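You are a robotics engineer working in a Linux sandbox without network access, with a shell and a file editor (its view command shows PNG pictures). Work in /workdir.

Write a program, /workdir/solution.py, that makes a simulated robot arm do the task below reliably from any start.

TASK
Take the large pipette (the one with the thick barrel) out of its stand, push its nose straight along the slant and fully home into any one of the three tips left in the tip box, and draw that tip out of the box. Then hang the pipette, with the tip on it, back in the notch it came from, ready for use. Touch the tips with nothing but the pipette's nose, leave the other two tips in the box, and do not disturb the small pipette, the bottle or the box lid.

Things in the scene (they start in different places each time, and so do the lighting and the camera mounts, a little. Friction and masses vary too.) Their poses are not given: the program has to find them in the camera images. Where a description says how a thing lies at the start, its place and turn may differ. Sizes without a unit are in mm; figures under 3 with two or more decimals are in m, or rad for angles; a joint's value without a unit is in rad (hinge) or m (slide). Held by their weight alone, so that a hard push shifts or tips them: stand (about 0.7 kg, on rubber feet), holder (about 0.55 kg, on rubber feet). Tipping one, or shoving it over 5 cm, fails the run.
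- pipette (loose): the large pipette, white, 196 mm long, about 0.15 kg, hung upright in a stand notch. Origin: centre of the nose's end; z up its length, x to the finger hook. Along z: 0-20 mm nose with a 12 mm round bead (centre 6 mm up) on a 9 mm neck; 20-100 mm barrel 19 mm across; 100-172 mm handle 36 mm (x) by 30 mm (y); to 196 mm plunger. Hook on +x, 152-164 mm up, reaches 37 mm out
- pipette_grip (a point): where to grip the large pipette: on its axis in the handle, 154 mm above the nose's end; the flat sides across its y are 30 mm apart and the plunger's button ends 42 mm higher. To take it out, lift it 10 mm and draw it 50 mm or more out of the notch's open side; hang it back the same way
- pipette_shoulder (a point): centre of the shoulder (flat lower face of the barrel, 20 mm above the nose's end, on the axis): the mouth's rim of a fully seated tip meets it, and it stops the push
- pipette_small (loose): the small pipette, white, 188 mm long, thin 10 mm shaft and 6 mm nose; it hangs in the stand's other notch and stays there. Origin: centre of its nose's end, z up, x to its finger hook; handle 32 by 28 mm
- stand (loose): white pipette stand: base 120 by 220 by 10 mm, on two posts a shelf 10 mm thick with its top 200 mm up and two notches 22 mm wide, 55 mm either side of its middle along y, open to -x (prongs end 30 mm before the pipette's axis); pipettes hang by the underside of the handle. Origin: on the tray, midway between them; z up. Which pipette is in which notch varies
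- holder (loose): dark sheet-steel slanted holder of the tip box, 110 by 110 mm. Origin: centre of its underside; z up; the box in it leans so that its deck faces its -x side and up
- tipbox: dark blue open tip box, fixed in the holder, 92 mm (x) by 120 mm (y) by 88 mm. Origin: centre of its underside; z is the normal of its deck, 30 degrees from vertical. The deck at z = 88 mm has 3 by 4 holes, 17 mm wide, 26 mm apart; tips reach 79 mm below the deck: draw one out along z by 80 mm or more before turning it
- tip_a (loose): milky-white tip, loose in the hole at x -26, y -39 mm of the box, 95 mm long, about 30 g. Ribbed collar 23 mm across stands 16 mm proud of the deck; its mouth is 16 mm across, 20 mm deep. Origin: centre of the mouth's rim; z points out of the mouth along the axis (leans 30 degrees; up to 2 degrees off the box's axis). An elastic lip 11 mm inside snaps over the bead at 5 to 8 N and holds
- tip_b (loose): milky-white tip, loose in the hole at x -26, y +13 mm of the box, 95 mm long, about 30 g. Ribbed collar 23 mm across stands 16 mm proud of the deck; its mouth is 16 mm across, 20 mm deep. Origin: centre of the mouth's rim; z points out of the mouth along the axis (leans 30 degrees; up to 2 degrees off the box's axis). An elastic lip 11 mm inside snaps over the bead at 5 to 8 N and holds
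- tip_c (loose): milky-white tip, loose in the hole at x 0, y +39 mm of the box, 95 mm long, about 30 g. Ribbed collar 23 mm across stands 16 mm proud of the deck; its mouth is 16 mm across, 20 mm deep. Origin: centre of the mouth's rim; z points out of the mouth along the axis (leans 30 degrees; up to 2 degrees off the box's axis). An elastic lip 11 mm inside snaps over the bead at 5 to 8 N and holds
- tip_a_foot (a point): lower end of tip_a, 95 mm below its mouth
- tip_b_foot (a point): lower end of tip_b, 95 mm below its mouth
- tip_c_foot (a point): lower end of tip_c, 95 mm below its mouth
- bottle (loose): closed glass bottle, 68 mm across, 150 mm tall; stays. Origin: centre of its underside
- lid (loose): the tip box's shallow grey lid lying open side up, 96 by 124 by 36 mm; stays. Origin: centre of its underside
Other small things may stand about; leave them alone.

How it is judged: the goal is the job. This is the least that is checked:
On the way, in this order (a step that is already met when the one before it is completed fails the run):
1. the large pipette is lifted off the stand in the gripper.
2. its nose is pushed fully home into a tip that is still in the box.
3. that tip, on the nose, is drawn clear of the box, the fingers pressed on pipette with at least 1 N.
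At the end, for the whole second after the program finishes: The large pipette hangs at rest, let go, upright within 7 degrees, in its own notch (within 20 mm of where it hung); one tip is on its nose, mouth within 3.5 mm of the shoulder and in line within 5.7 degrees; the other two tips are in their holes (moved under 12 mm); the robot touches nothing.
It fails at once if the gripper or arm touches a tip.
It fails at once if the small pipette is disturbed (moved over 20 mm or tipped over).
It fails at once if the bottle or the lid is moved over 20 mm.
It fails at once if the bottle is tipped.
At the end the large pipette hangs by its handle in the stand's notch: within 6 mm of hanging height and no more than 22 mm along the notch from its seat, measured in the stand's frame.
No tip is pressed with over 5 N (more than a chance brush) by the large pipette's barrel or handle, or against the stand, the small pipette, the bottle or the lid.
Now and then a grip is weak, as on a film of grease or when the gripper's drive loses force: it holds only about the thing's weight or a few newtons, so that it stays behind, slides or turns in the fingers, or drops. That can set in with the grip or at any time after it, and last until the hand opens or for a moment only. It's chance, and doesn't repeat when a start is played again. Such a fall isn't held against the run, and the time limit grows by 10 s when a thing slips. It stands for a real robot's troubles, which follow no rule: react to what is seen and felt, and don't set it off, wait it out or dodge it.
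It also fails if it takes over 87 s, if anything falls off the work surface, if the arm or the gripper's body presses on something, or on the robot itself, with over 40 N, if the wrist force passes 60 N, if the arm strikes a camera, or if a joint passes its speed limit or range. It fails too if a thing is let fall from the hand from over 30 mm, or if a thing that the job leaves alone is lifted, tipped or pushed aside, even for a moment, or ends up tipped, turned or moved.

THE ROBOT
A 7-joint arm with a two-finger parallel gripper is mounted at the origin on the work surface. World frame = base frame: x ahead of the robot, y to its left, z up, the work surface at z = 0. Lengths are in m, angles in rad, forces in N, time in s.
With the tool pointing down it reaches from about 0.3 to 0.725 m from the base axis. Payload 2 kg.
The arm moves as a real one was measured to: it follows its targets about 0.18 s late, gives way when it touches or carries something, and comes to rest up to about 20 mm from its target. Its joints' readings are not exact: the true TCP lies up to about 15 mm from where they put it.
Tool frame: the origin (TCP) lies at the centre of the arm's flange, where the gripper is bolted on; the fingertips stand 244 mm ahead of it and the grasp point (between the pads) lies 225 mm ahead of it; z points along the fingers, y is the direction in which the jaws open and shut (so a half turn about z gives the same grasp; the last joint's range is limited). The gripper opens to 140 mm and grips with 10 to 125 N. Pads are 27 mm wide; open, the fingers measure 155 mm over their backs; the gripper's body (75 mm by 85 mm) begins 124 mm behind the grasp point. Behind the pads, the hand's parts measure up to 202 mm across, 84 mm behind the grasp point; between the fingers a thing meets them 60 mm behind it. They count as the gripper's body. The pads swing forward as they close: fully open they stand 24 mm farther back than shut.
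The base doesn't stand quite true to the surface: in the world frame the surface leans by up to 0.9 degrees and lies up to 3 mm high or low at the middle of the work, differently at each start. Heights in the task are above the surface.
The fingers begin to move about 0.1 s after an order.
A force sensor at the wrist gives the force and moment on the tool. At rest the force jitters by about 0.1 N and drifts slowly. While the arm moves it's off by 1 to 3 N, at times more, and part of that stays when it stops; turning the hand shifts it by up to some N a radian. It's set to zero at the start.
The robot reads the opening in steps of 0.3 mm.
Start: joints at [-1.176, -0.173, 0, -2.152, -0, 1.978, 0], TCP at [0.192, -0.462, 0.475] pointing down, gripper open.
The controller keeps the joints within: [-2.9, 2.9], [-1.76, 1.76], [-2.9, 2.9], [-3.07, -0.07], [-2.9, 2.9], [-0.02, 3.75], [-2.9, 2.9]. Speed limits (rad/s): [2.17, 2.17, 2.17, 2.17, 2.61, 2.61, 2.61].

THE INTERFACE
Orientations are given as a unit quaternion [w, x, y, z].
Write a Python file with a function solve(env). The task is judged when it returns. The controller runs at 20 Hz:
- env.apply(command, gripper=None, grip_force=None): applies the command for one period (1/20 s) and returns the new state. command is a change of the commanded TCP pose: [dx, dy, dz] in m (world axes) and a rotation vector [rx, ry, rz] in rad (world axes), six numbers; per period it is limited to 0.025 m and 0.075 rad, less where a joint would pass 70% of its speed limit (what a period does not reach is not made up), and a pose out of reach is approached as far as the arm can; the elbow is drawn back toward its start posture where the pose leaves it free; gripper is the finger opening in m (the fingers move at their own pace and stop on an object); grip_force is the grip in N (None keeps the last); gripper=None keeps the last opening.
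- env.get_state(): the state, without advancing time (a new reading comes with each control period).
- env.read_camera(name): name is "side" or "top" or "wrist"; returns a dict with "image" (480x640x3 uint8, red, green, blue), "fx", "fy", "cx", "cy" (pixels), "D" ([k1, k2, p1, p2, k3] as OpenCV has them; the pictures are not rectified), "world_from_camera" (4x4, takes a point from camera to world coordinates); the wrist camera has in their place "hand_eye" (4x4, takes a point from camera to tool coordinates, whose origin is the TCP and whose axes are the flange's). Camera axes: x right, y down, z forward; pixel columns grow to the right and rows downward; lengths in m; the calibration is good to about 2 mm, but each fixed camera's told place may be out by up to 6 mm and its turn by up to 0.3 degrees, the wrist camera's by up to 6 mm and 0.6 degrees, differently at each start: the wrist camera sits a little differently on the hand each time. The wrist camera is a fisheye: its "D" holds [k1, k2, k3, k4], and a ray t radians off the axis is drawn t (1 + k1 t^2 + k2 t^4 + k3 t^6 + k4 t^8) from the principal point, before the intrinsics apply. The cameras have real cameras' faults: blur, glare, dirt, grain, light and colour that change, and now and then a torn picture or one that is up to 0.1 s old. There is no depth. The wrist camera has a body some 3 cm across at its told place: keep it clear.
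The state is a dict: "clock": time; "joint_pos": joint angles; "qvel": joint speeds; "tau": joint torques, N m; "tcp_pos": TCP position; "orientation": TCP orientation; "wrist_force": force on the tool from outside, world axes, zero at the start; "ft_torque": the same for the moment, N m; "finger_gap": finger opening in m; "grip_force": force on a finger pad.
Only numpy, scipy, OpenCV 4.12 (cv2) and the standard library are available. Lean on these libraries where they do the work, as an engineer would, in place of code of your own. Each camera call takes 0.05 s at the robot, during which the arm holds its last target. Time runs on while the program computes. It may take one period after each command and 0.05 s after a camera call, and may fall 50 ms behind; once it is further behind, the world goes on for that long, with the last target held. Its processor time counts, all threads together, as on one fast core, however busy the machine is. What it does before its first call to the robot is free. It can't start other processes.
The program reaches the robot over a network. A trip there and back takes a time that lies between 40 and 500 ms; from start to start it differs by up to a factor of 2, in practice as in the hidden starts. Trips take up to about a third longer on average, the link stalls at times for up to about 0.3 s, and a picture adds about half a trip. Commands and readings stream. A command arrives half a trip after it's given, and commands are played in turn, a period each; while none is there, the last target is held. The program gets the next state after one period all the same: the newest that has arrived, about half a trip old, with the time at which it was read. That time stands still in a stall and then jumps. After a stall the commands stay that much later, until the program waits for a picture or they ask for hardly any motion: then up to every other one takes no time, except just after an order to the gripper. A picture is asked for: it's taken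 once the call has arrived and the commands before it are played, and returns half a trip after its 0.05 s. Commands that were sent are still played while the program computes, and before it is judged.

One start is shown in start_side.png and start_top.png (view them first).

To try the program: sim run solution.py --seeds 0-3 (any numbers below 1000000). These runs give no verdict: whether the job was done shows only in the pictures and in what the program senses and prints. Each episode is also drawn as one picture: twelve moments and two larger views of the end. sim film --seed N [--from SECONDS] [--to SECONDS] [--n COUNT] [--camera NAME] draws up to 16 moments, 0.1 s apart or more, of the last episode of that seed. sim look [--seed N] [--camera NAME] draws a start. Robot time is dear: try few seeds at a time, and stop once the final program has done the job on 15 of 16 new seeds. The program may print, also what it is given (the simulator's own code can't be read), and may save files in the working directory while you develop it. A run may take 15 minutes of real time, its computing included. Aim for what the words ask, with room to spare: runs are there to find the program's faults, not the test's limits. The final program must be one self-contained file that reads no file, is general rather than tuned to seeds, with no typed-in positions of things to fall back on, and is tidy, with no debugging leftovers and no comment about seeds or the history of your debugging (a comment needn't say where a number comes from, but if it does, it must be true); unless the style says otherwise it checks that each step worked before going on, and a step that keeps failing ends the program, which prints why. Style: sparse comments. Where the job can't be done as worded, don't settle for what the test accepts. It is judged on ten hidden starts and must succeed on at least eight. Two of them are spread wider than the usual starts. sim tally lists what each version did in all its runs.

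View /workdir/start_side.png

View /workdir/start_top.png

```bash
cd /workdir; ls -la; sim --help; sim run --help; sim film --help; sim look --help; nproc; python3 -c "import cv2,scipy,numpy;print(cv2.__version__,scipy.__version__,numpy.__version__)"
```

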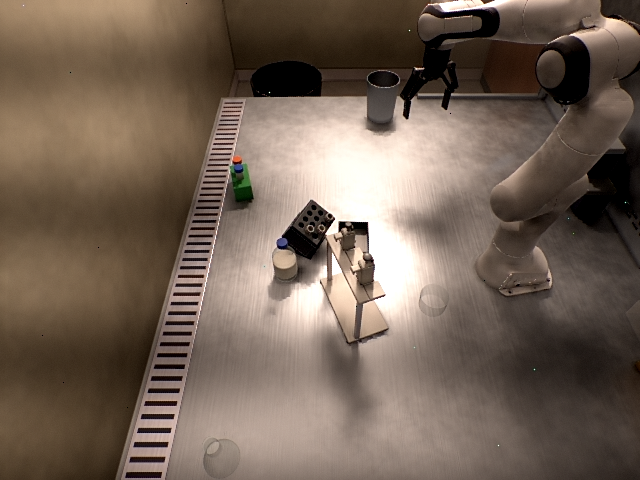

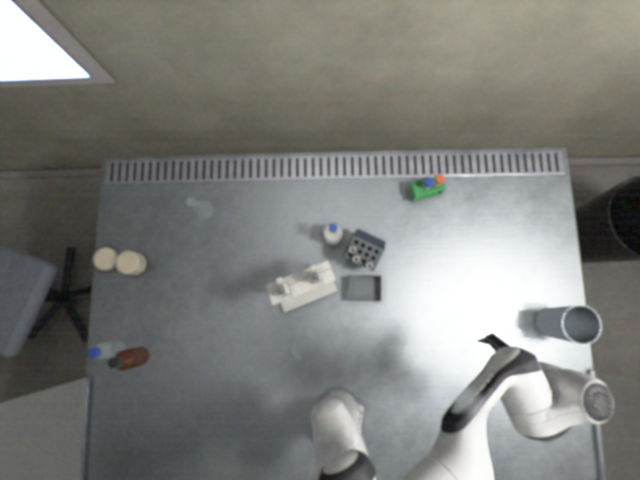

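```text
total 740
drwxr-xr-x  3 agent agent   4096 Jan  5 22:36 .
drwxr-xr-x 23 root  root    4096 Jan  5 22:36 ..
drwxr-xr-x  2 agent agent   4096 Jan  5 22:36 pics
-rw-r--r--  1 agent agent 408179 Jan  1  1970 start_side.png
-rw-r--r--  1 agent agent 332057 Jan  1  1970 start_top.png
usage: sim [-h] {run,look,film,tally} ...

positional arguments:
  {run,look,film,tally}

options:
  -h, --help            show this help message and exit
usage: sim run [-h] [--seeds SEEDS] [--film] program

positional arguments:
  program

options:
  -h, --help     show this help message and exit
  --seeds SEEDS
  --film
usage: sim film [-h] [--seed SEED] [--from START] [--to STOP] [--n N]
                [--camera CAMERA]

options:
  -h, --help       show this help message and exit
  --seed SEED
  --from START
  --to STOP
  --n N
  --camera CAMERA
usage: sim look [-h] [--seed SEED] [--camera CAMERA]

options:
  -h, --help       show this help message and exit
  --seed SEED
  --camera CAMERA
4
4.12.0 1.16.1 2.3.5
```

```bash
cd /workdir; for s in 0 1 2 3 4 5 6 7; do sim look --seed $s; done; sim look --seed 0 --camera wrist; ls pics; sim tally
```

```text
picture: /workdir/pics/look_1.png
picture: /workdir/pics/look_2.png
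picture: /workdir/pics/look_3.png
picture: /workdir/pics/look_4.png
picture: /workdir/pics/look_5.png
picture: /workdir/pics/look_6.png
picture: /workdir/pics/look_7.png
picture: /workdir/pics/look_8.png
picture: /workdir/pics/look_9.png
look_1.png
look_2.png
look_3.png
look_4.png
look_5.png
look_6.png
look_7.png
look_8.png
look_9.png
no runs yet
```

```bash
cd /workdir; python3 -c "
import cv2,numpy as np
I=[cv2.imread(f'pics/look_{i}.png') for i in range(1,10)]
print([i.shape for i in I])
cv2.imwrite('m.png',np.vstack([np.hstack(I[k:k+3]) for k in (0,3,6)]))"
```

View /workdir/m.png

```text
[(480, 640, 3), (480, 640, 3), (480, 640, 3), (480, 640, 3), (480, 640, 3), (480, 640, 3), (480, 640, 3), (480, 640, 3), (480, 640, 3)]
```

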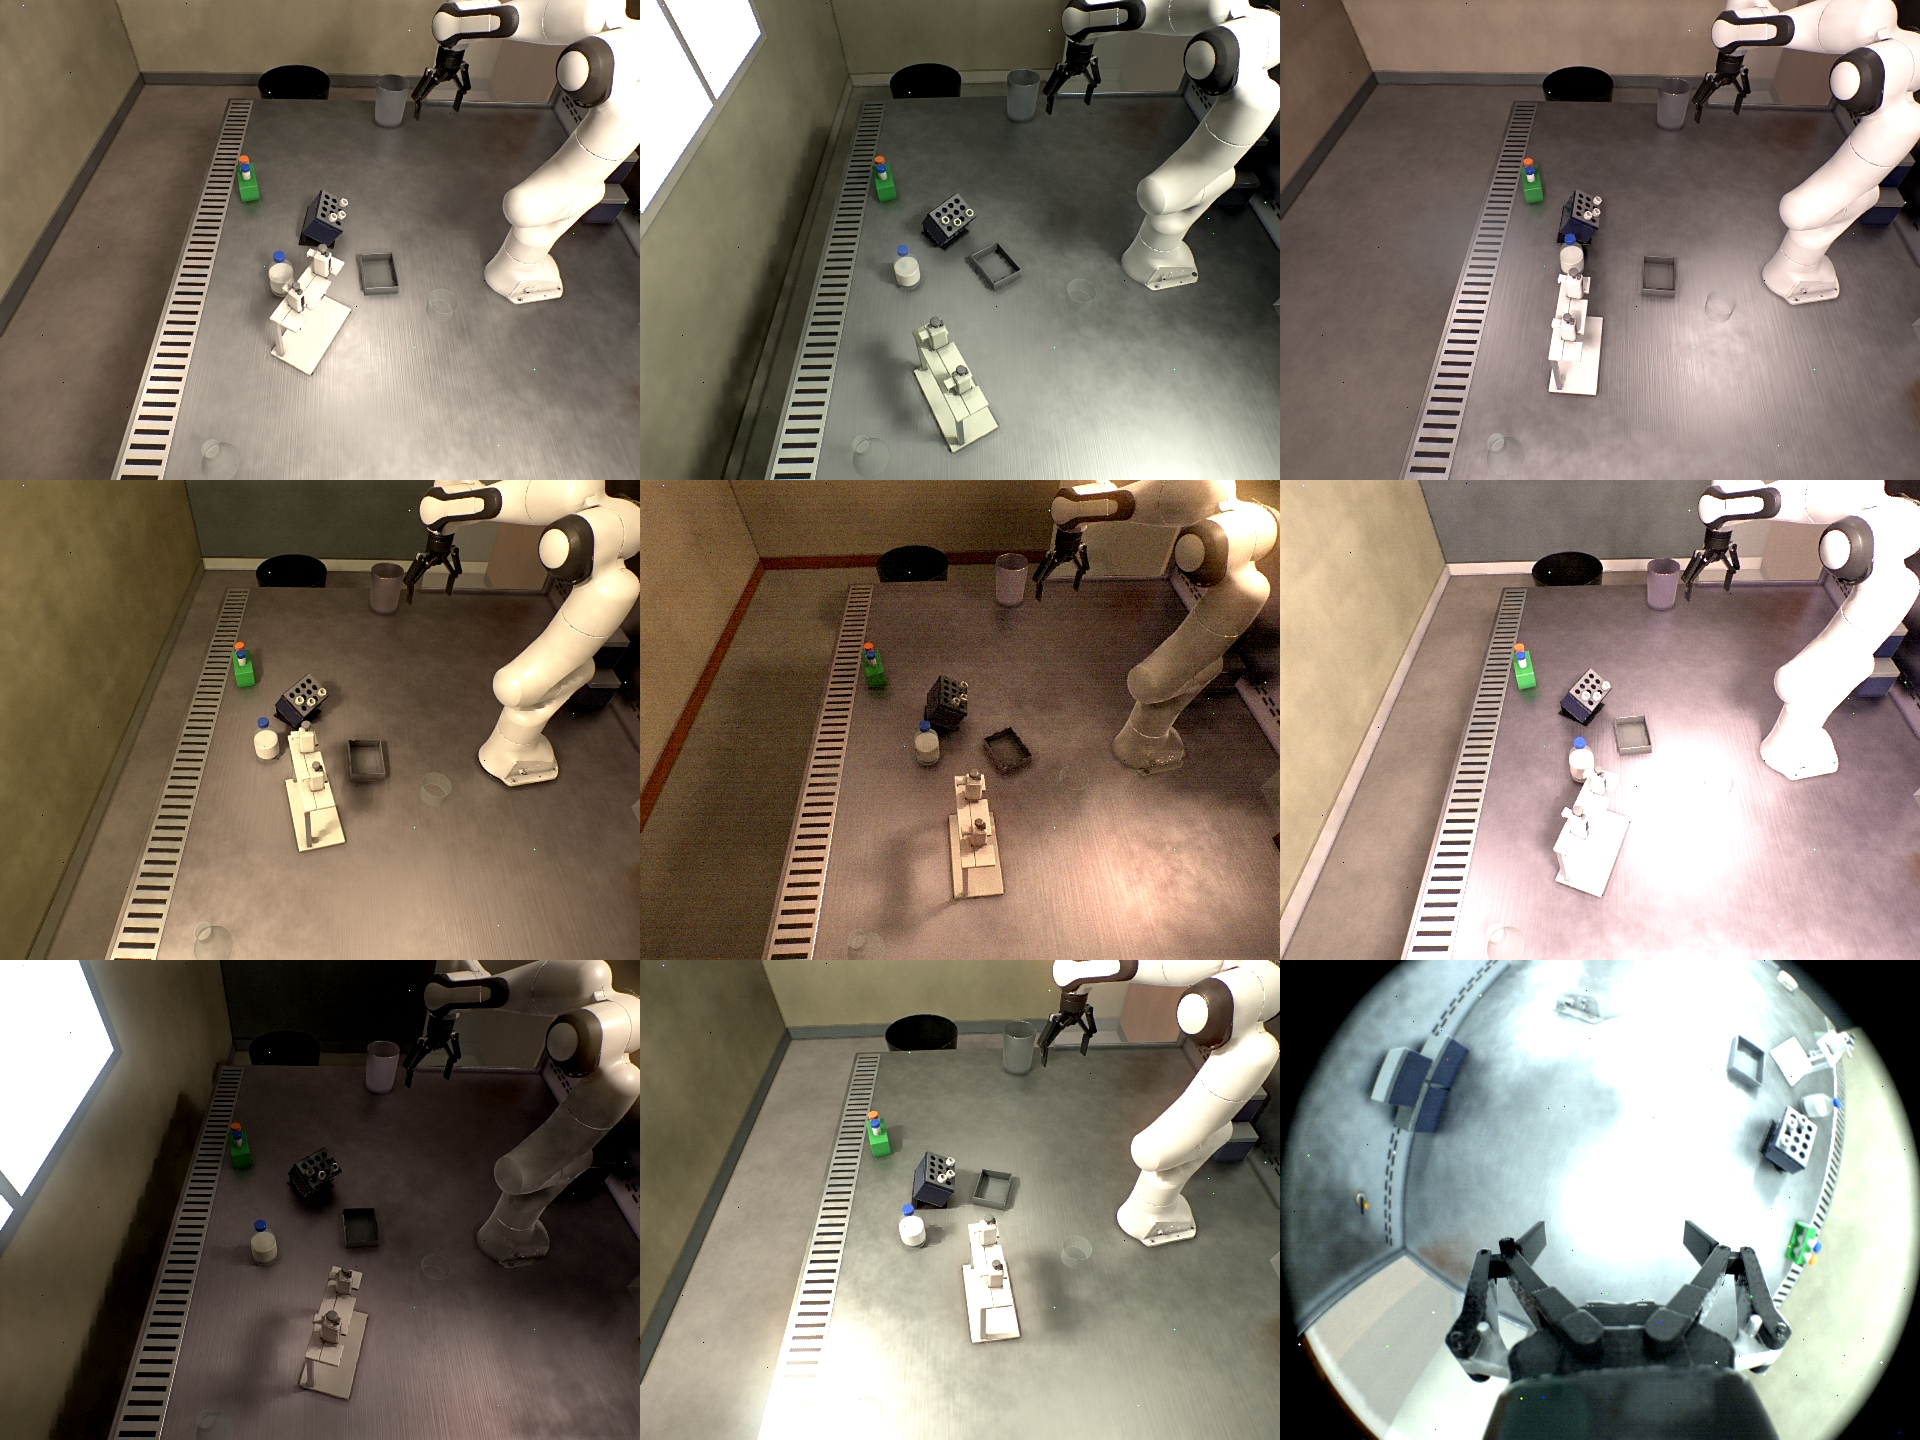

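```bash
cd /workdir; mkdir -p d; cat > p0.py <<'E'
import numpy as np, pickle, time, os
def solve(env):
    np.set_printoptions(precision=4,suppress=True)
    s=env.get_state(); print(s)
    o={'s':s}
    for n in ('side','top','wrist'):
        c=env.read_camera(n); o[n]=c
        print(n,env.get_state()['clock'],{k:v for k,v in c.items() if k!='image'})
    pickle.dump(o,open('/workdir/d/start_%d.pkl'%time.time_ns(),'wb'))
    print(os.getcwd())
E
time sim run p0.py --seeds 0-1; ls d pics
```

```text
seed 0: ran (1.78 s)
  peaks (forces smoothed over 0.04 s; joint_speed as a share of its limit): {'wrist_N': 0.08, 'joint_speed': 0.0}
  printed:
    {'clock': 0.0, 'joint_pos': array([-1.176 , -0.1737,  0.    , -2.1554,  0.    ,  1.9784,  0.    ]), 'qvel': array([-0.003 , -0.0015, -0.003 , -0.0005,  0.0009,  0.0039,  0.0003]), 'tau': array([ -0.0868, -25.5876,  -0.2962,  24.4486,   0.6557,   2.7279,
             0.0183]), 'tcp_pos': array([ 0.192 , -0.4609,  0.4735]), 'orientation': array([-0.0009,  0.8321, -0.5547, -0.0014]), 'wrist_force': array([0., 0., 0.]), 'ft_torque': array([-0.0016, -0.001 , -0.0024]), 'grip_force': 0.0, 'finger_gap': 0.14005800000000002}
    side 0.1167 {'fx': 431.4, 'fy': 430.9333333333333, 'cx': 329.1466666666667, 'cy': 240.1, 'D': array([-0.0546,  0.0641,  0.0003, -0.    , -0.0207]), 'world_from_camera': array([[-0.9997, -0.0227, -0.0003,  0.5307],
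           [-0.0172,  0.7668, -0.6417,  0.7422],
           [ 0.0148, -0.6415, -0.767 ,  1.0384],
           [ 0.    ,  0.    ,  0.    ,  1.    ]])}
    top 0.2667 {'fx': 337.14285714285717, 'fy': 337.14285714285717, 'cx': 324.3571428571429, 'cy': 258.07142857142856, 'D': array([-0.015,  0.   ,  0.   ,  0.   ,  0.   ]), 'world_from_camera': array([[-0.0073, -0.9898,  0.1425,  0.3671],
           [-1.    ,  0.0082,  0.0053,  0.0025],
           [-0.0064, -0.1425, -0.9898,  1.2953],
           [ 0.    ,  0.    ,  0.    ,  1.    ]])}
    wrist 0.4583 {'fx': 213.9, 'fy': 214.26, 'cx': 331.92, 'cy': 242.73, 'D': array([-0.0183, -0.0067,  0.0014, -0.0001]), 'hand_eye': array([[ 0.0013,  0.9783,  0.2072, -0.0696],
           [-1.    ,  0.0013,  0.0002,  0.0009],
           [-0.0001, -0.2072,  0.9783,  0.0201],
           [ 0.    ,  0.    ,  0.    ,  1.    ]])}
    /workdir
seed 1: ran (1.74 s)
  peaks (forces smoothed over 0.04 s; joint_speed as a share of its limit): {'wrist_N': 0.05, 'joint_speed': 0.0}
  printed:
    {'clock': 0.0, 'joint_pos': array([-1.176 , -0.1737,  0.    , -2.1554,  0.    ,  1.9784, -0.    ]), 'qvel': array([-0.0024, -0.0002,  0.0032,  0.0023,  0.002 ,  0.0017,  0.0011]), 'tau': array([  0.2983, -25.6884,   0.1573,  24.438 ,   0.6768,   2.7213,
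             0.017 ]), 'tcp_pos': array([ 0.192 , -0.4609,  0.4735]), 'orientation': array([-0.0009,  0.8321, -0.5547, -0.0014]), 'wrist_force': array([0., 0., 0.]), 'ft_torque': array([ 0.0024, -0.0054,  0.0016]), 'grip_force': 0.0, 'finger_gap': 0.14005800000000002}
    side 0.1167 {'fx': 431.4, 'fy': 430.9333333333333, 'cx': 329.1466666666667, 'cy': 240.1, 'D': array([-0.0546,  0.0641,  0.0003, -0.    , -0.0207]), 'world_from_camera': array([[-0.9998,  0.0162, -0.0123,  0.5429],
           [ 0.0203,  0.7646, -0.6441,  0.766 ],
           [-0.0011, -0.6442, -0.7648,  1.0432],
           [ 0.    ,  0.    ,  0.    ,  1.    ]])}
    top 0.275 {'fx': 337.14285714285717, 'fy': 337.14285714285717, 'cx': 324.3571428571429, 'cy': 258.07142857142856, 'D': array([-0.015,  0.   ,  0.   ,  0.   ,  0.   ]), 'world_from_camera': array([[-0.02  , -0.99  ,  0.1393,  0.3656],
           [-0.9998,  0.0202, -0.0001,  0.025 ],
           [-0.0027, -0.1393, -0.9902,  1.3157],
           [ 0.    ,  0.    ,  0.    ,  1.    ]])}
    wrist 0.4083 {'fx': 213.9, 'fy': 214.26, 'cx': 331.92, 'cy': 242.73, 'D': array([-0.0183, -0.0067,  0.0014, -0.0001]), 'hand_eye': array([[ 0.0013,  0.9783,  0.2072, -0.0696],
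           [-1.    ,  0.0013,  0.0002,  0.0009],
           [-0.0001, -0.2072,  0.9783,  0.0201],
           [ 0.    ,  0.    ,  0.    ,  1.    ]])}
    /workdir
2 run
d:
start_1799188642344031790.pkl
start_1799188642432872292.pkl

pics:
look_1.png
look_2.png
look_3.png
look_4.png
look_5.png
look_6.png
look_7.png
look_8.png
look_9.png

real	0m4.419s
user	0m0.026s
sys	0m0.004s
```

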